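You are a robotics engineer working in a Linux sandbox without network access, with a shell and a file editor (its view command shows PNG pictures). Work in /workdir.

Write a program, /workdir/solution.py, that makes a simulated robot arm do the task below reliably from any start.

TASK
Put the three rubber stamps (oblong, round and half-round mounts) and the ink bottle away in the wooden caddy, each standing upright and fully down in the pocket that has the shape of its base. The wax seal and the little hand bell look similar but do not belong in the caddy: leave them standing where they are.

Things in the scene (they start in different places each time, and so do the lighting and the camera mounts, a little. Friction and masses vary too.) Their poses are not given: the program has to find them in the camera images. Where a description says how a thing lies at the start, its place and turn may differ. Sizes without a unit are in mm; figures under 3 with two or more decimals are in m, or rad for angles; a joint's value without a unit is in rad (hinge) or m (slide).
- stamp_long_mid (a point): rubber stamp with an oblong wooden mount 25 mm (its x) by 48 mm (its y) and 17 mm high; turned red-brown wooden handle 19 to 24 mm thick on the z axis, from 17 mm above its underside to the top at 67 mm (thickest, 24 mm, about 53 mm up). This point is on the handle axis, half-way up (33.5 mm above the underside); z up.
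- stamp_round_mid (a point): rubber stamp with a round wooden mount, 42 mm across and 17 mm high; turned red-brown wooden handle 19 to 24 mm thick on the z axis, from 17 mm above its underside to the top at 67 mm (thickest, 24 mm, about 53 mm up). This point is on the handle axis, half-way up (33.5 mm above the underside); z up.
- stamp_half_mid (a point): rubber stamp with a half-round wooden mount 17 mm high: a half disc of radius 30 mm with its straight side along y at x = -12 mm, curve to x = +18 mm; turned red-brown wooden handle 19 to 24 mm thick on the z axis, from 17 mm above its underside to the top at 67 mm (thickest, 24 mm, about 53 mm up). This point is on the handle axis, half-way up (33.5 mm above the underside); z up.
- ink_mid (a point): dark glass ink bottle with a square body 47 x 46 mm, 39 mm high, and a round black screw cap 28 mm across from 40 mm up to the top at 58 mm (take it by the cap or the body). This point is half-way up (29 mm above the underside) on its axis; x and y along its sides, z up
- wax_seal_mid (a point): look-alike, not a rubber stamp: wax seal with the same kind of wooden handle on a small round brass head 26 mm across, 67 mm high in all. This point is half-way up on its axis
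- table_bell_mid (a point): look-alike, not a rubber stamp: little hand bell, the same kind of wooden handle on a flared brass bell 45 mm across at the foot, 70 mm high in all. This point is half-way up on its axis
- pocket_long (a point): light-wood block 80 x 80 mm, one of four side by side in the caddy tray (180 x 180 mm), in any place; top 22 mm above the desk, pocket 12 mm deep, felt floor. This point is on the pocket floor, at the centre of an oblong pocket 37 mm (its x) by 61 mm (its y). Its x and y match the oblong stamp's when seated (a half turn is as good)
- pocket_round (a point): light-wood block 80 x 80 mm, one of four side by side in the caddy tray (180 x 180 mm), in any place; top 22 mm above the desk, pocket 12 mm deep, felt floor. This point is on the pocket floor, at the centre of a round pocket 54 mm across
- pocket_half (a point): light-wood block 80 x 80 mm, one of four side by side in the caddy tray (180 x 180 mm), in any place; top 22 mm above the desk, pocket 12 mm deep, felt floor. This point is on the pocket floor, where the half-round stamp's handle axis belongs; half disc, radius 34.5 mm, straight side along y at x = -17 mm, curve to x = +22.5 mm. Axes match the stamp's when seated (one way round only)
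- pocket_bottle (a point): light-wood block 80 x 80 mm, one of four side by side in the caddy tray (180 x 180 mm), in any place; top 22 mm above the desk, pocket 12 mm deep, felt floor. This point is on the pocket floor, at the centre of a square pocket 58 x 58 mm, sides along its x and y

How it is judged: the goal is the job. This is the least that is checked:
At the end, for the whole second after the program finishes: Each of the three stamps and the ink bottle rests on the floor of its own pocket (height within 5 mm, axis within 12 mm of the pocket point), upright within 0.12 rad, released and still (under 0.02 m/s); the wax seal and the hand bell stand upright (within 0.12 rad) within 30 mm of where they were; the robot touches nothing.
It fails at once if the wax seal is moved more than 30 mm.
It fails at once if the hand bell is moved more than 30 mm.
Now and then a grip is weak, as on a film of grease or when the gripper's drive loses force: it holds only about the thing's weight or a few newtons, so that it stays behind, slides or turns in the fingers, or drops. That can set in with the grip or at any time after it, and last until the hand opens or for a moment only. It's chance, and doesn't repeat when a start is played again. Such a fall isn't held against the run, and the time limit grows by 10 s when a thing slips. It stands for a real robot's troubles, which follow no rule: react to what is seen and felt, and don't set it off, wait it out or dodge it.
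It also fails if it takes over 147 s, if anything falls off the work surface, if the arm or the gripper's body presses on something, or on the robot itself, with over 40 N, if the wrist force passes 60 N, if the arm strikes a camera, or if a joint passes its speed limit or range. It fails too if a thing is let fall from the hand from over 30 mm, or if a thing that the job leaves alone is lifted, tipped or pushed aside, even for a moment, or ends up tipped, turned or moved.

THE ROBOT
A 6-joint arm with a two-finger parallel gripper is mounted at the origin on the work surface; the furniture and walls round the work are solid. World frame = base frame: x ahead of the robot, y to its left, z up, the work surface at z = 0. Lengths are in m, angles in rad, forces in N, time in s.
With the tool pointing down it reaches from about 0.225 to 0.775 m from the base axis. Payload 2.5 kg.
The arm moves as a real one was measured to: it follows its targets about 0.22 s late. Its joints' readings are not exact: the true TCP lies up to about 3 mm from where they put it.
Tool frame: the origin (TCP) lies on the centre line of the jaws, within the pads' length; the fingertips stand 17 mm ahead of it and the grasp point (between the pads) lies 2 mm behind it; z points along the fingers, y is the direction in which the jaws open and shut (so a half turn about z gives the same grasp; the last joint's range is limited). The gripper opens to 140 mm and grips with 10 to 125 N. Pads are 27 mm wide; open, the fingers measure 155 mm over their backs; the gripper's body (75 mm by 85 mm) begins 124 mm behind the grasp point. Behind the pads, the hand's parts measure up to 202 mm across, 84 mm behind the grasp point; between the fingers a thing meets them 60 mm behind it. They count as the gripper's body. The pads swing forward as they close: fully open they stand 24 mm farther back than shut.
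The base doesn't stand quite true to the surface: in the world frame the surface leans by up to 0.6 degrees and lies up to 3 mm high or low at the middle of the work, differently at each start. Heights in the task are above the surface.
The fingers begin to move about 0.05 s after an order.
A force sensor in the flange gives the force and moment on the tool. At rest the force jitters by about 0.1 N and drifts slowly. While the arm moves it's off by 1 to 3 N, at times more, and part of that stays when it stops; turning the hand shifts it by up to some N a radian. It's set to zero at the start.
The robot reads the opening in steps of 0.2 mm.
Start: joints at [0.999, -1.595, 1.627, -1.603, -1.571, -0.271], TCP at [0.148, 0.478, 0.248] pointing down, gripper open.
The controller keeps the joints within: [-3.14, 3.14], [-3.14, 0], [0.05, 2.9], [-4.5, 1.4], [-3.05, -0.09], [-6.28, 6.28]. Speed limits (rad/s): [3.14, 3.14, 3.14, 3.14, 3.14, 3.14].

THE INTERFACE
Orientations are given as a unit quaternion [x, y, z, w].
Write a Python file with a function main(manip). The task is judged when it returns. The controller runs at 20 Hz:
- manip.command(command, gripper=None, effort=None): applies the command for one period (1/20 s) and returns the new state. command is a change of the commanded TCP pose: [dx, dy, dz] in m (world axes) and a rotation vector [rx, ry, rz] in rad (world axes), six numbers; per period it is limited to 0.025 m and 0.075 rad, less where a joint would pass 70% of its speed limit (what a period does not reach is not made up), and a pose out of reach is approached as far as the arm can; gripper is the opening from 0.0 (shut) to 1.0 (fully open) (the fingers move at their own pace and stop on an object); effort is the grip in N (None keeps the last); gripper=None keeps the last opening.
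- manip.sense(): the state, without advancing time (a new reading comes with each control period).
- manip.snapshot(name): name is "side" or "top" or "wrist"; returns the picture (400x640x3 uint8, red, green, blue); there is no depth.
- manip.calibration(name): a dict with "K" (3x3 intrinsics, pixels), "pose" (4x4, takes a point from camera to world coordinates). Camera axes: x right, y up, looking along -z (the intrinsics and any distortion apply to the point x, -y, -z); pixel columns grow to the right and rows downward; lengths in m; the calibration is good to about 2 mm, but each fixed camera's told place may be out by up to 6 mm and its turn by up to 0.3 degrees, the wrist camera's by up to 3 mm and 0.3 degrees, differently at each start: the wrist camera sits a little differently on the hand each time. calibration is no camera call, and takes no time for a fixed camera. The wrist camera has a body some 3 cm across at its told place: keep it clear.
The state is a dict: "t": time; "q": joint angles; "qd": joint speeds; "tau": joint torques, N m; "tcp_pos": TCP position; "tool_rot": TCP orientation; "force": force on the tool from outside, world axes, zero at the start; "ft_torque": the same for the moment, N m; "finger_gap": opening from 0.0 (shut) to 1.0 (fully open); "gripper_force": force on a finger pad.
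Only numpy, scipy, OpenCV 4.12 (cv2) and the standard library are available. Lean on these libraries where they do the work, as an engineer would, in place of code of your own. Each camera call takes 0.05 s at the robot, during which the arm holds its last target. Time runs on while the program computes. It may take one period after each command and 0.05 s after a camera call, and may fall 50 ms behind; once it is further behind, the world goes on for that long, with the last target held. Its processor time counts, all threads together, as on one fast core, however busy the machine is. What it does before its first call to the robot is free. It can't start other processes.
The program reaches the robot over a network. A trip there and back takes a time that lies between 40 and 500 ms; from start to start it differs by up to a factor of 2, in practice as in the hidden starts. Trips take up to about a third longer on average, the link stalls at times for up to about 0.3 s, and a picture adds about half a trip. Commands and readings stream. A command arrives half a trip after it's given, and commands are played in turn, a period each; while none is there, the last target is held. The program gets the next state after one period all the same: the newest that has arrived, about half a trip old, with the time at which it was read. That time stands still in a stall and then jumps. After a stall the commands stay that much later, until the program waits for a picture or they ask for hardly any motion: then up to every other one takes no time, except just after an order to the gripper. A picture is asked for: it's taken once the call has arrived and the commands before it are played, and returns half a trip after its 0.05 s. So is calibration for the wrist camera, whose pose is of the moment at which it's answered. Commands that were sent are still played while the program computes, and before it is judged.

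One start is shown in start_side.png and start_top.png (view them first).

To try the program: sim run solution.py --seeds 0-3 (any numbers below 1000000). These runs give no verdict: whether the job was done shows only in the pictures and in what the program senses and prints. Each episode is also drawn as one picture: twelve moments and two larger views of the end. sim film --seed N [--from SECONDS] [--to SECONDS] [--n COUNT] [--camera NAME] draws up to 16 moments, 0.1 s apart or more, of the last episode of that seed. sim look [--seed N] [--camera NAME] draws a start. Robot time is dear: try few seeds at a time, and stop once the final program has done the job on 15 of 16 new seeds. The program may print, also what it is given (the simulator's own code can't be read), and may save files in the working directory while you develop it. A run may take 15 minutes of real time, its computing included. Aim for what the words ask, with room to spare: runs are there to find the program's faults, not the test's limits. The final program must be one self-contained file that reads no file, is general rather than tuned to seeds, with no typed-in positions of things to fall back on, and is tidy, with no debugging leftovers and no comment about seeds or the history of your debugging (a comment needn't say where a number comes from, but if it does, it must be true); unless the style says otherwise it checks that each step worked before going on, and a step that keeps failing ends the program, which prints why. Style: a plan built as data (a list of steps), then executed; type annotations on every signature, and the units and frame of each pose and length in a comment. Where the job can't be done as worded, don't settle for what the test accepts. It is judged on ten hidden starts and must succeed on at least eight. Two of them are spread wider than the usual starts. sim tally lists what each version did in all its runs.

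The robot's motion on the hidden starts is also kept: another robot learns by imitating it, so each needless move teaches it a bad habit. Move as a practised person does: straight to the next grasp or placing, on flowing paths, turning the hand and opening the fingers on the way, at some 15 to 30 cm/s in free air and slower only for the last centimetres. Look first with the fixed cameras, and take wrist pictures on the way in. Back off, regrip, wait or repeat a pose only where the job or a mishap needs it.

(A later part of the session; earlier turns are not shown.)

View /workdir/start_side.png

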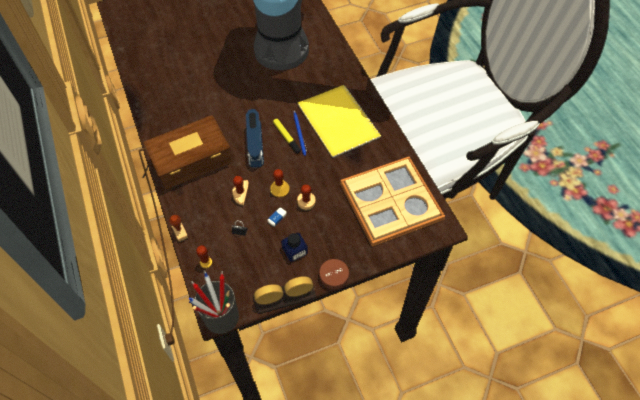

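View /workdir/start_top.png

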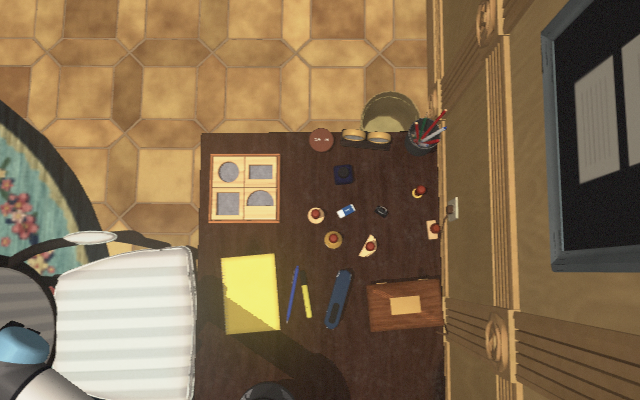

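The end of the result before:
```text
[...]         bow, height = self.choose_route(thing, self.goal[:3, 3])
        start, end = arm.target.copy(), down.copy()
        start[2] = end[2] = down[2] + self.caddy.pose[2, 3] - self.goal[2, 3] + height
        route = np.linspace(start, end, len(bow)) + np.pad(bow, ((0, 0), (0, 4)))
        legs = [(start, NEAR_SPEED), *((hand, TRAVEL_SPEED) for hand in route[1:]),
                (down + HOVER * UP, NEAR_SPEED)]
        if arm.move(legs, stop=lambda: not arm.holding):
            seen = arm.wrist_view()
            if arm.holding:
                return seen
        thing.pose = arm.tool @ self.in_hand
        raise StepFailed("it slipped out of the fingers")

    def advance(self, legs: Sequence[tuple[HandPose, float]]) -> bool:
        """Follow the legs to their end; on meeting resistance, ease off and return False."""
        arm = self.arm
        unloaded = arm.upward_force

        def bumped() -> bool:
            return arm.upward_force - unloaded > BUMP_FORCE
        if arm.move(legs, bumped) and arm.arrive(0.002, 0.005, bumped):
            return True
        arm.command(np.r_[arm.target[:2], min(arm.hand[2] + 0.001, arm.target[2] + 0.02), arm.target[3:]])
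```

```bash
cd /workdir; sed -n 1,300p solution.py
```

```bash
cd /workdir; sed -n 300,560p solution.py; echo ......; sed -n 872,997p solution.py; which black ruff flake8 pyflakes mypy
```

```text
"""Put three rubber stamps and an ink bottle away in their pockets in a wooden caddy.

The fixed cameras give a first map of the desk. From it a plan is built as a list of steps.
Every step checks its result; one that fails has steps put in front of the plan to mend it.

Units: m, rad, s and N; px where said. A Frame is a 4x4 matrix and, unless said otherwise,
takes a point from the named thing to the world (= robot base) frame. A thing's own frame has
its origin at the centre of its underside and z up its axis. A HandPose is (x, y, z, yaw, pitch,
roll) of the TCP in the world frame; all angles zero is fingers down, wrist camera towards +x.
"""
from __future__ import annotations

from collections import Counter
from collections.abc import Callable, Iterable, Sequence
from dataclasses import dataclass
from enum import Enum
from functools import cached_property
from typing import Any

import cv2
import numpy as np
from scipy import ndimage
from scipy.optimize import least_squares, linear_sum_assignment
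from scipy.spatial.transform import Rotation

Array = np.ndarray
Frame = np.ndarray
HandPose = np.ndarray
State = dict[str, Any]


class StepFailed(Exception):
    """A step did not have the result it was meant to have."""


# ---------------------------------------------------------------------------------- geometry

def frame(position: Sequence[float] = (0, 0, 0), yaw: float = 0, pitch: float = 0,
          roll: float = 0) -> Frame:
    """Frame at position (m), turned by yaw about z, then pitch about y, roll about x (rad)."""
    result = np.eye(4)
    result[:3, :3] = Rotation.from_euler("ZYX", (yaw, pitch, roll)).as_matrix()
    result[:3, 3] = position
    return result


def moved(pose: Frame, points: Array) -> Array:
    """Points (m) of the frame `pose`, expressed in its parent frame."""
    return np.asarray(points) @ pose[:3, :3].T + pose[:3, 3]


def shifted(pose: Frame, offset: Sequence[float]) -> Frame:
    """The pose moved by offset (m, parent frame)."""
    result = pose.copy()
    result[:3, 3] += offset
    return result


def yaw_of(pose: Frame) -> float:
    """Heading (rad) of the pose's x axis."""
    return float(np.arctan2(pose[1, 0], pose[0, 0]))


def tilt_of(pose: Frame) -> float:
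    """Angle (rad) between the pose's z axis and the vertical."""
    return float(np.arccos(np.clip(pose[2, 2], -1, 1)))


def wrap(angle: Array | float, period: float = 2 * np.pi) -> Array | float:
    """The equivalent angle (rad) nearest to zero."""
    return (angle + period / 2) % period - period / 2


def ramp(value: Array, zero: float, one: float) -> Array:
    """Soft threshold: 0 at `zero`, 1 at `one`."""
    return np.clip((value - zero) / (one - zero), 0, 1)


def tool_frame(hand: HandPose) -> Frame:
    """Tool frame of a hand pose."""
    return frame(hand[:3], hand[3], hand[4], hand[5] + np.pi)


def drawn_back(hand: HandPose, distance: float) -> HandPose:
    """The hand pose moved backwards along the fingers by a distance (m)."""
    return hand - np.r_[distance * tool_frame(hand)[:3, 2], 0, 0, 0]


def hand_pose(tool: Frame, near_yaw: float) -> HandPose:
    """Hand pose of a tool frame, its yaw within half a turn of near_yaw (rad)."""
    yaw, pitch, roll = Rotation.from_matrix(tool[:3, :3] * (1, -1, -1)).as_euler("ZYX")
    return np.array([*tool[:3, 3], near_yaw + wrap(yaw - near_yaw), pitch, roll])


# ------------------------------------------------------------------------------------ shapes

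@dataclass(frozen=True, eq=False)
class Part:
    """A convex piece of one colour. Later parts of a shape hide earlier ones."""
    colour: str
    points: Array  # corners, m, in the shape's frame
    sunk: float = 0.0  # m; if set, the points outline the floor of a recess this deep


Shape = Sequence[Part]


def circle(radius: float) -> Array:
    """Outline (m) of a disc about the origin."""
    angles = np.linspace(0, 2 * np.pi, 24, endpoint=False)
    return radius * np.c_[np.cos(angles), np.sin(angles)]


def oblong(size_x: float, size_y: float, corner: float = 0.0) -> Array:
    """Outline (m) of a rectangle about the origin, with corners of the given radius."""
    rim = circle(1.0) @ frame(yaw=np.pi / 24)[:2, :2] if corner else np.array(
        [(1, 1), (-1, 1), (-1, -1), (1, -1)])
    return rim * corner + np.sign(rim) * (size_x / 2 - corner, size_y / 2 - corner)


def half_disc(radius: float, centre_x: float, side_x: float) -> Array:
    """Outline (m) of a disc about (centre_x, 0), cut off along y at side_x."""
    end = np.arccos((side_x - centre_x) / radius)
    angles = np.linspace(-end, end, 19)
    return np.c_[centre_x + radius * np.cos(angles), radius * np.sin(angles)]


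def prism(outline: Array, *heights: float) -> Array:
    """Corners (m) of an outline repeated at the given heights."""
    return np.vstack([np.c_[outline, np.full(len(outline), z)] for z in heights])


def turned(*profile: tuple[float, float]) -> Array:
    """Corners (m) of a body of revolution given as (height, radius) pairs."""
    return np.vstack([prism(circle(radius), z) for z, radius in profile])


@dataclass(frozen=True, eq=False)
class Kind:
    """What a thing looks like, how it is held and where it belongs. Lengths: m, its own frame."""
    name: str
    shape: Shape
    marker: str  # the colour by which it is spotted
    symmetry: float  # rad; the smallest turn about z that leaves it the same, 0 if round
    pocket: Array | None = None  # outline of its pocket about the pocket point
    pocket_x: float = 0.0  # pocket point from the centre of the block
    grip: tuple[float, float] = (0.053, 0.024)  # TCP height and width gripped, standing
    side_grip: tuple[float, float] = (0.050, 0.024)  # the same when it has fallen over

    @property
    def points(self) -> Array:
        """All corners (m, own frame)."""
        return np.vstack([part.points for part in self.shape])

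    @property
    def spot(self) -> Array:
        """Middle (m, own frame) of the patch of marker colour."""
        return np.array([0, 0, 0.047 if self.marker == "red" else 0.025])

    def turns(self, step: float) -> Array:
        """Turns about z (rad), `step` apart, that cover all its distinct looks."""
        return np.arange(0, max(self.symmetry, step) - 1e-6, step)

    def twists(self, pose: Frame) -> list[Frame]:
        """The pose, and the same turned a little either way about its axis if that shows."""
        angles = (0, -0.15, 0.15, -0.3, 0.3) if self.symmetry else (0,)
        return [pose @ frame(yaw=angle) for angle in angles]


# The shapes are those that show in the pictures, which differ a little from the nominal sizes.
HANDLE = (Part("red", turned((0.017, 0.0098), (0.040, 0.0095))),
          Part("red", turned((0.040, 0.0095), (0.048, 0.0112), (0.054, 0.0119), (0.061, 0.0115),
                             (0.067, 0.007))))
NECKED_HANDLE = (Part("red", turned((0.017, 0.006), (0.030, 0.0055), (0.042, 0.0085))),
                 Part("red", turned((0.040, 0.0095), (0.048, 0.012), (0.054, 0.0124),
                                    (0.061, 0.0117), (0.067, 0.007))))
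MOUNT = (0.002, 0.017)  # m, heights between which a stamp's mount is bare wood

KINDS = (
    Kind("oblong stamp", (Part("pale", prism(oblong(0.0223, 0.0478, 0.002), *MOUNT)), *NECKED_HANDLE),
         "red", np.pi, oblong(0.037, 0.061)),
    Kind("round stamp", (Part("pale", prism(circle(0.021), *MOUNT)), *HANDLE),
         "red", 0.0, circle(0.027)),
    Kind("half-round stamp", (Part("pale", prism(half_disc(0.0304, -0.012, -0.0124), *MOUNT)), *HANDLE),
         "red", 2 * np.pi, half_disc(0.0345, -0.012, -0.017), pocket_x=0.012),
    Kind("ink bottle", (Part("blue", np.vstack([prism(oblong(0.046, 0.0454, 0.006), 0.001, 0.033),
                                               prism(circle(0.014), 0.039)])),
                        Part("black", turned((0.040, 0.0138), (0.057, 0.0138)))),
         "blue", np.pi / 2, oblong(0.058, 0.058), grip=(0.063, 0.028), side_grip=(0.024, 0.047)),
    Kind("wax seal", (Part("brass", turned((0, 0.013), (0.008, 0.013), (0.017, 0.010))), *HANDLE),
         "red", 0.0),
    Kind("hand bell", (Part("brass", turned((0, 0.0225), (0.003, 0.0225), (0.025, 0.010))),
                       Part("red", turned((0.025, 0.0098), (0.043, 0.0095))),
                       Part("red", HANDLE[1].points + (0, 0, 0.003))), "red", 0.0),
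)

POCKET_FLOOR = 0.010  # m above the desk
POCKET_DEPTH = 0.012  # m
BLOCK_PITCH = 0.082  # m between the centres of neighbouring blocks
TRAY = Part("tray", prism(oblong(0.180, 0.180), 0.0, 0.022))  # caddy frame: centre of underside

JAW_SPAN = 0.140  # m, fully open
FINGERTIP = 0.017  # m ahead of the TCP
WRIST_Z = -0.34  # m, tool frame: roughly where the arm's wrist joints are


def finger(gap: float, side: int) -> Shape:
    """One finger (side +1 or -1 along y) at a jaw gap (m), in the tool frame."""
    def piece(*sections: tuple[float, float, float, float]) -> Part:
        return Part("black", np.array([(x, side * y, z) for z, half, inner, outer in sections
                                       for x in (-half, half) for y in (inner, outer)]))
    pad = gap / 2
    return (piece((FINGERTIP, 0.0125, pad, pad + 0.008), (-0.048, 0.0125, pad, pad + 0.014)),
            piece((-0.034, 0.0135, pad + 0.006, pad + 0.020), (-0.055, 0.0135, pad + 0.003, pad + 0.022)),
            piece((-0.052, 0.014, pad + 0.004, pad + 0.036), (-0.090, 0.016, pad / 2 + 0.009, pad / 2 + 0.050),
                  (-0.126, 0.018, 0.013, 0.062)))


# ------------------------------------------------------------------------------------ vision

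@dataclass(frozen=True)
class Look:
    """How a colour shows, as weights on (log red, log green, log blue) relative to the desk."""
    borders: Sequence[Sequence[float]]  # on the step into it; one row comes to 1 at a clear border
    inside: Sequence[float]  # on the colour itself, with a constant last; below 0 rules it out


LIGHT, DARK = (0, 3.3, 0, 0), (0, -3.3, 0, 2.2)
LOOKS = {
    "red": Look([(4.0, -2.5, -1.5)], (8, -8, 0, 0.5)),
    "pale": Look([(-2.4, 4.3, -1.2), (2.8, 0, -2.8)], LIGHT),  # against the desk; against felt
    "brass": Look([(-2.0, 4.0, -1.4)], LIGHT),
    "tray": Look([(0, 2.5, -1.8)], (0, 3.3, 0, 1)),
    "felt": Look([(-1.6, -2.2, 3.8)], LIGHT),
    "blue": Look([(-2.0, 0, 2.0), (0, -0.8, 0)], DARK),  # against the desk; against the caddy
    "black": Look([(0, 3.0, -3.0), (-3.0, 3.0, 0), (0, -0.8, 0)], DARK),  # glass; desk; caddy
}


class View:
    """One picture with its camera model."""

    def __init__(self, image: Array, intrinsics: Array, camera: Frame) -> None:
        self.intrinsics = np.asarray(intrinsics)  # px
        self.camera = np.asarray(camera) * (1, -1, -1, 1)  # x right, y down, looking along z
        self.blind = np.zeros(image.shape[:2], np.uint8)  # 1 where something is in the way
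        # Colours are taken relative to the brown desk, which cancels exposure and tint.
        samples = image[::5, ::5].reshape(-1, 3).astype(np.float32)
        r, g, b = samples.T
        brown = (g > 0.52 * r) & (g < 0.78 * r) & (b > 0.65 * g) & (b < g) & (r < 240)
        desk = np.median(samples[brown] if brown.any() else samples, axis=0)
        table = np.log((np.arange(256)[:, None] + 4) / (desk + 4)).astype(np.float32)
        self.logs = cv2.GaussianBlur(cv2.LUT(image, table[None]), (3, 3), 0.7)

    @cached_property
    def colours(self) -> tuple[Array, Array, Array]:
        """For each pixel red / green, blue / green and green; all are 1 on the lit desk."""
        r, g, b = cv2.split(self.logs)
        return cv2.exp(r - g), cv2.exp(b - g), cv2.exp(g)

    def strength(self, colour: str) -> Array:
        """For each pixel, from 0 to 1, how much it looks like a handle, ink or felt."""
        red, blue, light = self.colours
        if colour == "red":
            return ramp(red, 1.05, 1.5) * ramp(light, 0.4, 0.6)
        if colour == "blue":
            return ramp(blue, 1.25, 1.75) * ramp(light, 1.4, 1.1)
        return (ramp(blue, 0.95, 1.25) * ramp(blue, 1.8, 1.55) * ramp(red, 0.98, 0.88)
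                * ramp(light, 0.7, 1.1))

    def bare_desk(self) -> Array:
        """Mask of the pixels that show nothing but desk, lit or in shadow."""
        red, blue, light = (cv2.blur(ratio, (3, 3)) for ratio in self.colours)
        return (0.84 < red) & (red < 1.15) & (0.87 < blue) & (blue < 1.22) & (light < 1.35)

    def contrast(self, colour: str, pixels: Array, outward: Array) -> tuple[Array, Array]:
        """At pixels (N x M x 2): how clear a border of the colour is, and how right its inside."""
        look = LOOKS[colour]
        inside = sample(self.logs, pixels - outward)
        step = inside - sample(self.logs, pixels + outward)
        return (np.maximum.reduce([step @ np.float32(weights) for weights in look.borders]),
                np.clip(inside @ np.float32(look.inside[:3]) + look.inside[3], 0, 1))

    def project(self, points: Array) -> Array:
        """Pixels of world points (m)."""
        rays = (points - self.camera[:3, 3]) @ self.camera[:3, :3] @ self.intrinsics.T
        return rays[..., :2] / np.maximum(rays[..., 2:], 0.01)

    def point_at(self, pixel: Array, height: float) -> Array:
        """World point (m) seen at a pixel, given its height."""
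        ray = self.camera[:3, :3] @ np.linalg.solve(self.intrinsics, (*pixel, 1.0))
        return self.camera[:3, 3] + ray * (height - self.camera[2, 3]) / ray[2]

    def scale(self, point: Array) -> float:
        """Pixels per metre at a world point (m)."""
        return float(self.intrinsics[0, 0] / max((point - self.camera[:3, 3]) @ self.camera[:3, 2], 0.01))

    def silhouette(self, shape: Shape, pose: Frame, margin: int) -> Array:
        """Mask of the shape at the pose, grown by margin (px)."""
        mask = np.zeros_like(self.blind)
```

```text
        mask = np.zeros_like(self.blind)
        for part in shape:
            hull = cv2.convexHull(np.rint(self.project(moved(pose, part.points))).astype(np.int32))
            cv2.fillConvexPoly(mask, hull, 1)
        return cv2.dilate(mask, np.ones((2 * margin + 1,) * 2, np.uint8))

    def blobs(self, colour: str, height: float, areas: tuple[float, float]) -> list[Array]:
        """Centres (px) of the patches of a colour whose area (m^2, at a height in m) fits."""
        strength = cv2.blur(self.strength(colour), (3, 3)) * (self.blind == 0)
        found: list[Array] = []
        for level in (0.2, 0.4, 0.7):
            _, _, stats, centres = cv2.connectedComponentsWithStats(np.uint8(strength > level))
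            for area, centre in zip(stats[1:, cv2.CC_STAT_AREA], centres[1:]):
                if area < 12:
                    continue
                point = self.point_at(centre, height)
                scale = self.scale(point)
                new = all(np.hypot(*(centre - other)) > 0.02 * scale for other in found)
                if new and areas[0] < area / scale ** 2 < areas[1] and reachable(point):
                    found.append(centre)
        return found


def reachable(point: Array) -> bool:
    """Whether a world point (m) is ahead of the robot and about within its reach."""
    return bool(point[0] > 0 and 0.2 < np.hypot(*point[:2]) < 0.8)


def sample(image: Array, pixels: Array, border: float = 0.0) -> Array:
    """Values of an image at an N x M x 2 array of pixels."""
    return cv2.remap(image, pixels.astype(np.float32), None, cv2.INTER_LINEAR, borderValue=border)


@dataclass
class Edge:
    """Points along the visible outline of one part."""
    colour: str
    points: Array  # m, world frame
    pixels: Array
    normals: Array  # unit, outward, in the picture


def outline(view: View, shape: Shape, pose: Frame, spacing: float = 3.0) -> list[Edge]:
    """Where the parts' borders should show in the view, as points `spacing` (px) apart."""
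    edges, hulls = [], []
    for part in shape:
        corners = moved(pose, part.points)
        if part.sunk:  # only the floor that shows through the recess's mouth
            eye = view.camera[:3, 3]
            floor = corners[:, 2].mean()
            mouth = eye + (corners - eye + (0, 0, part.sunk)) * (
                (eye[2] - floor) / (eye[2] - floor - part.sunk))
            _, seen = cv2.intersectConvexConvex(*(np.float32(1000 * c[:, :2])
                                                  for c in (corners, mouth)))
            if seen is not None:
                corners = prism(seen[:, 0] / 1000, floor)
        pixels = view.project(corners)
        order = cv2.convexHull(np.float32(pixels), returnPoints=False)[:, 0]
        after = np.roll(order, -1)
        sides = pixels[after] - pixels[order]
        lengths = np.hypot(*sides.T) + 1e-9
        normals = sides[:, ::-1] * (1, -1) / lengths[:, None]
        ends = np.cumsum(lengths)
        along = np.arange(spacing / 2, ends[-1], spacing)
        k = np.searchsorted(ends, along)
        back = ((ends[k] - along) / lengths[k])[:, None]
        points = corners[order[k]] * back + corners[after[k]] * (1 - back)
        edges.append(Edge(part.colour, points, view.project(points), normals[k]))
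        hulls.append((normals, np.sum(normals * pixels[order], axis=1)))
    for i, edge in enumerate(edges):
        shown = np.ones(len(edge.points), bool)
        for j, (normals, offsets) in enumerate(hulls):
            if j > i or (j < i and shape[j].colour == edge.colour):
                shown &= (edge.pixels @ normals.T - offsets).max(axis=1) > (1.0 if j > i else 0.0)
        edges[i] = Edge(edge.colour, edge.points[shown], edge.pixels[shown], edge.normals[shown])
    return [edge for edge in edges if len(edge.points)]


def agreement(view: View, edges: Sequence[Edge], shifts: Array) -> Array:
    """For each shift (px), up to 1, how much of the edges lies on borders of their colour.

    Short edges count for more than their length, so that one large part cannot decide alone.
    """
    total, count, whole = np.zeros(len(shifts)), np.zeros(len(shifts)), 1e-9
    for edge in edges:
        weight = max(len(edge.points), 6) ** -0.7
        pixels = edge.pixels[:, None] + shifts
        across = edge.normals[:, None] * max(1.2, 0.0013 * view.scale(edge.points[0]))
        shown = sample(view.blind, pixels, border=1) == 0
        border, inside = view.contrast(edge.colour, pixels, across)
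        total += weight * np.sum(shown * ramp(border, 0.2, 1.0) * inside, axis=0)
        count += weight * shown.sum(axis=0)
        whole += weight * len(edge.points)
    return total / np.maximum(count, 0.4 * whole)


@dataclass
class Match:
    """A pose of a shape, and how well it agrees with a picture (up to 1)."""
    pose: Frame
    score: float


def search(view: View, shape: Shape, guesses: Iterable[Frame], radius: float) -> Match:
    """The best of the guesses, each tried at level offsets of up to radius (m)."""
    best = Match(np.eye(4), -np.inf)
    for pose in guesses:
        origin = pose[:3, 3]
        scale = view.scale(origin)
        step = max(1.0, 0.0015 * scale)
        line = step * np.arange(-round(radius * scale / step), round(radius * scale / step) + 1)
        shifts = np.stack(np.meshgrid(line, line), axis=-1).reshape(-1, 2)
        scores = agreement(view, outline(view, shape, pose, 2 * step), shifts)
        if scores.max() > best.score:
            place = view.point_at(view.project(origin) + shifts[scores.argmax()], origin[2])
            best = Match(shifted(pose, place - origin), float(scores.max()))
    return best


def borders_near(view: View, edge: Edge, reach: int) -> tuple[Array, Array]:
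    """Which edge points have a border of their colour within reach (px), and its pixel."""
    offsets = np.arange(-reach, reach + 0.1, 0.5)
    across = edge.normals[:, None]
    steps, _ = view.contrast(edge.colour, edge.pixels[:, None] + offsets[:, None] * across, across)
    peaks = np.clip(steps, 0, 1) * (steps >= ndimage.maximum_filter1d(steps, 5))
    best = (peaks * (1 - 0.6 * (offsets / reach) ** 2)).argmax(axis=1)  # clear, and near
    height = steps[np.arange(len(steps)), best]
    weights = np.clip(steps - height[:, None] / 2, 0, None) * (abs(offsets - offsets[best, None]) <= 2)
    found = (height > 0.45) & (sample(view.blind, edge.pixels[None], border=1)[0] == 0)
    distance = weights @ offsets / (weights.sum(axis=1) + 1e-9)
    return found, edge.pixels + distance[:, None] * edge.normals


def refine(view: View, shape: Shape, pose: Frame, spread: Sequence[float],
           axes: Frame | None = None) -> Match:
    """Fit the shape's outline to the colour borders near it.

    spread: how far the pose is expected to be off along (m) and about (rad) the x, y and z of
    `axes`, which by default are the world's, through the shape's origin.
    """
    axes = frame(pose[:3, 3]) if axes is None else axes
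    from_axes = np.linalg.inv(axes)
    free = np.flatnonzero(spread)

    def motion(amounts: Array) -> Frame:
        twist = np.zeros(6)
        twist[free] = amounts * np.take(spread, free)
        change = np.eye(4)
        change[:3, :3], change[:3, 3] = cv2.Rodrigues(twist[3:])[0], twist[:3]
        return axes @ change @ from_axes

    def misfit(amounts: Array, points: Array, borders: Array, normals: Array) -> Array:
        off = np.sum((view.project(moved(motion(amounts), points)) - borders) * normals, axis=1)
        return np.r_[0.5 * np.sign(off) * np.sqrt(np.log1p(off ** 2)), amounts]  # Cauchy loss

    fit = np.zeros(len(free))
    for span in (0.004, 0.003, 0.002):  # m, how far a border is looked for
        change = motion(fit)
        rows = [np.empty((0, 7))]
        for edge in outline(view, shape, change @ pose):
            found, pixels = borders_near(view, edge, max(3, round(span * view.scale(pose[:3, 3]))))
            rows.append(np.c_[moved(np.linalg.inv(change), edge.points), pixels, edge.normals][found])
        fit = least_squares(misfit, fit, method="lm", ftol=1e-3,
                            args=np.hsplit(np.vstack(rows), (3, 5))).x
    return search(view, shape, [motion(fit) @ pose], 0)


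def in_sight(view: View, shape: Shape, pose: Frame) -> bool:
    """Whether most of the shape's outline is in the picture and not hidden."""
    pixels = np.vstack([edge.pixels for edge in outline(view, shape, pose)])
    return bool(np.mean(sample(view.blind, pixels[None], border=1) == 0) > 0.8)


def aimed(view: View, pixel: Array, pose: Frame, spot: Array) -> Frame:
    """The pose moved, level, so that its point `spot` (m, own frame) shows at the pixel."""
    point = moved(pose, spot)
    return shifted(pose, view.point_at(pixel, point[2]) - point)


# ------------------------------------------------------------------------------------- scene

ON_DESK = (0.01, 0.01, 0, 0, 0, 0.2)  # spread of a first guess for something standing level


@dataclass(eq=False)
class Thing:
    """One of the things on the desk, as last seen."""
    kind: Kind
    pose: Frame


@dataclass
class Caddy:
    """The tray and its four blocks."""
    pose: Frame
    seats: dict[Kind, Frame]  # each pocket point in the caddy's frame

    @property
    def shape(self) -> Shape:
        """The felt floors and the tray's outside."""
        return [*(Part("felt", moved(seat, prism(kind.pocket, 0)), POCKET_DEPTH)
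                  for kind, seat in self.seats.items()), TRAY][::-1]

    def seat(self, kind: Kind) -> Frame:
        """World pose of a thing of this kind sitting in its pocket."""
        return self.pose @ self.seats[kind]

    def covers(self, point: Array) -> bool:
        """Whether a world point (m) is over the tray."""
        return bool(abs(moved(np.linalg.inv(self.pose), point)[:2]).max() < TRAY.points[:, 0].max())


def assign(names: Sequence[str], scores: Array, least: float) -> Array:
    """For each name (row) its own candidate (column), so that the scores add up best."""
    if scores.shape[1] < len(names):
        raise StepFailed(f"too few candidates in sight for: {', '.join(names)}")
    rows, columns = linear_sum_assignment(scores, maximize=True)
    for name, score in zip(names, scores[rows, columns]):
        if score < least:
            raise StepFailed(f"nothing in sight looks like the {name}")
    return columns


def find_caddy(view: View) -> Caddy:
    """Find the four pockets by their felt, and fit the caddy to them."""
    kinds = [kind for kind in KINDS if kind.pocket is not None]
    patches = view.blobs("felt", POCKET_FLOOR, (0.0008, 0.005))
    matches = []
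    for kind in kinds:
        floor = Part("felt", prism(kind.pocket, 0), POCKET_DEPTH)
        turns = [frame((0, 0, POCKET_FLOOR), yaw) for yaw in kind.turns(np.pi / 12)]
        matches.append([search(view, [floor], [aimed(view, patch, turn, np.zeros(3))
                                               for turn in turns], 0.008) for patch in patches])
    scores = np.array([[match.score for match in row] for row in matches])
    places = np.array([view.point_at(patch, POCKET_FLOOR) for patch in patches])
    groups = [scores * (np.linalg.norm(places - place, axis=1) < 1.7 * BLOCK_PITCH) for place in places]
    together = max(groups, key=lambda group: group.max(axis=1).sum(), default=scores)
    picks = assign([f"pocket for the {kind.name}" for kind in kinds], together, 0.25)
    pockets = [row[pick].pose for row, pick in zip(matches, picks)]
    blocks = np.array([moved(pocket, (-kind.pocket_x, 0, 0)) for kind, pocket in zip(kinds, pockets)])
    centre = blocks.mean(axis=0)
    diagonals = (blocks - centre) @ (1, 1j, 0)
    pose = frame((*centre[:2], 0), np.angle(-np.sum(diagonals ** 4)) / 4)
    seats = {}
    for kind, pocket, block in zip(kinds, pockets, blocks):
        cell = np.sign(moved(np.linalg.inv(pose), block)[:2]) * BLOCK_PITCH / 2
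        quarters = round((yaw_of(pocket) - yaw_of(pose)) / (np.pi / 2))
        seats[kind] = frame((*cell, POCKET_FLOOR), quarters * np.pi / 2) @ frame((kind.pocket_x, 0, 0))
    caddy = Caddy(pose, seats)
    match = refine(view, caddy.shape, pose, ON_DESK)
    if match.score < 0.3:
        raise StepFailed("the pockets in sight do not make up the caddy")
    return Caddy(match.pose, seats)


STRAY = 0.3  # m, how far from where it was lost a thing is looked for
MARKER_AREA = {"red": (0.00015, 0.0016), "blue": (0.0004, 0.005)}  # m^2


def find_things(view: View) -> list[Thing]:
    """Find the six standing things, telling those with the same handle apart by their bases."""
......
    def __init__(self, arm: Arm) -> None:
        self.arm = arm
        top, side = arm.fixed_view("top"), arm.fixed_view("side")
        self.caddy = find_caddy(top)
        self.things = find_things(top)
        align(side, self.caddy)
        self.clutter = map_clutter(top, side, self.things, self.caddy)
        self.map_checked = False  # whether the wrist camera has corrected the fixed ones' offset
        self.in_hand: Frame | None = None  # the held thing's pose in the tool frame
        self.goal = np.eye(4)  # where the held thing is to go
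        self.failures: Counter[Thing | None] = Counter()

    # ---- the plan

    def plan(self) -> list[Step]:
        """Put away the things nearest the caddy first, which clears the way for the rest."""
        wanted = [thing for thing in self.things if thing.kind.pocket is not None]
        wanted.sort(key=lambda thing: np.linalg.norm(thing.pose[:3, 3] - self.caddy.pose[:3, 3]))
        plan = []
        for thing, yaw in zip(wanted, self.choose_yaws(wanted)):
            plan += [Step(Action.APPROACH, thing, yaw), *steps(thing, *PUT_AWAY[1:])]
        return [*plan, Step(Action.FINISH)]

    def execute(self, plan: list[Step]) -> None:
        """Do the steps in turn. A step may return further steps, which come next."""
        while plan:
            step, *plan = plan
            try:
                arguments = [value for value in (step.thing, step.yaw) if value is not None]
                plan = (getattr(self, step.action.value)(*arguments) or []) + plan
            except StepFailed as failure:
                name = step.thing.kind.name if step.thing else "job"
                message = f"{step.action.value} {name}: {failure}"
                self.failures[step.thing] += 1
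                if self.failures[step.thing] >= MAX_FAILURES:
                    raise StepFailed(f"{message} ({MAX_FAILURES} failures)") from failure
                print(f"{self.arm.state['t']:.1f} s: {message}")
                plan = self.remedy(step) + [later for later in plan if later.thing is not step.thing]

    def remedy(self, failed: Step) -> list[Step]:
        """The steps that take the place of a failed one and of the rest for that thing."""
        thing = failed.thing
        if thing is None:
            return [failed]
        if self.in_hand is None or not self.arm.holding:
            return steps(thing, Action.FIND)
        if self.failures[thing] == 1 and self.caddy.covers(self.goal[:3, 3]):
            return steps(thing, Action.CARRY, Action.LOWER, Action.RELEASE)
        return steps(thing, *SET_DOWN, *PUT_AWAY)

    # ---- actions

    def approach(self, thing: Thing, yaw: float | None = None) -> None:
        """Bring the hand over the thing, opened and turned to yaw (rad) for it, and look at it."""
        arm, kind = self.arm, thing.kind
        standing = self.standing(thing)
        if standing:
            thing.pose = frame(thing.pose[:3, 3], yaw_of(thing.pose))
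            grasp = self.grasp_pose(thing, self.choose_yaws([thing])[0] if yaw is None else yaw, 0)[0]
        else:
            grasp = self.choose_rescue(thing)
        arm.opening = self.grip_of(thing)[1] + JAW_PLAY
        self.travel(drawn_back(grasp, LOOK_BACK))
        view, _ = arm.wrist_view()
        guess = search(view, kind.shape, kind.twists(thing.pose), 0.025).pose
        match = (refine(view, kind.shape, guess, (0.01, 0.01, 0.003, 0, 0, 0.2)) if standing
                 else refine_loose(view, kind, guess))
        if match.score < (0.6 if standing else 0.5):
            raise StepFailed("it is not where it was last seen")
        if not self.map_checked:
            self.shift_map(match.pose[:3, 3] - thing.pose[:3, 3])
        thing.pose = match.pose

    def grasp(self, thing: Thing) -> None:
        """Close in, grip, and see how the thing sits between the fingers."""
        arm = self.arm
        grasp, _ = self.grasp_pose(thing, *arm.target[3:5])
        if not self.advance([(drawn_back(grasp, 0.03), NEAR_SPEED), (grasp, 0.7 * NEAR_SPEED)]):
            raise StepFailed("the fingers bumped into something")
        arm.set_jaws(0.0)
        view, tool = arm.wrist_view()
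        if abs(arm.gap - self.grip_of(thing)[1]) > 0.008:
            raise StepFailed(f"the jaws shut to {1000 * arm.gap:.0f} mm")
        guess = search(view, thing.kind.shape, [thing.pose], 0.008).pose
        lean = 0.02 if self.standing(thing) else 0.1
        match = refine(view, thing.kind.shape, guess, (0.005, 0.005, 0.003, lean, lean, 0.1))
        if match.score < 0.3:
            raise StepFailed("it does not show between the fingers")
        thing.pose = match.pose
        self.in_hand = np.linalg.inv(tool) @ match.pose

    def carry(self, thing: Thing) -> None:
        """Take the thing to just above its pocket, and look at both."""
        self.goal = self.nearest_seat(thing)
        view, tool = self.transport(thing)
        if not self.check_hold(thing, view, tool):
            raise StepFailed("it cannot be made out between the fingers")
        for other in self.things:
            view.blind |= view.silhouette(other.kind.shape, other.pose, 2)
        guess = search(view, self.caddy.shape, [self.caddy.pose], 0.02).pose
        match = refine(view, self.caddy.shape, guess, (0.01, 0.01, 0.005, 0.005, 0.005, 0.05))
        if match.score < 0.4:
            raise StepFailed("the caddy cannot be made out")
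        self.caddy.pose = match.pose
        self.goal = self.nearest_seat(thing)

    def carry_aside(self, thing: Thing) -> None:
        """Take the thing to just above a free spot of desk, bringing it upright on the way."""
        self.goal = self.choose_spot(thing)
        self.check_hold(thing, *self.transport(thing))
        self.goal = frame(self.goal[:3, 3], yaw_of(thing.pose))

    def lower(self, thing: Thing) -> None:
        """Let the thing down on to its goal."""
        arm = self.arm
        down = self.hand_for(self.goal)
        # The arm is stiff and late, so it stops a hair short instead of pressing on the floor.
        arrived = self.advance([(down + 0.018 * UP, 0.5 * NEAR_SPEED), (down + 0.002 * UP, TOUCH_SPEED)])
        thing.pose = arm.tool @ self.in_hand
        if not arm.holding:
            raise StepFailed("it slipped out of the fingers")
        short = arm.hand[2] - down[2]
        if not arrived and short > 0.007 and self.caddy.covers(self.goal[:3, 3]):
            raise StepFailed(f"it is stuck {1000 * short:.0f} mm above the pocket floor")

    def release(self, thing: Thing) -> None:
/bin/pyflakes
which: no black in (/usr/local/sbin:/usr/local/bin:/usr/sbin:/usr/bin:/sbin:/bin)
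which: no ruff in (/usr/local/sbin:/usr/local/bin:/usr/sbin:/usr/bin:/sbin:/bin)
which: no flake8 in (/usr/local/sbin:/usr/local/bin:/usr/sbin:/usr/bin:/sbin:/bin)
which: no mypy in (/usr/local/sbin:/usr/local/bin:/usr/sbin:/usr/bin:/sbin:/bin)
```

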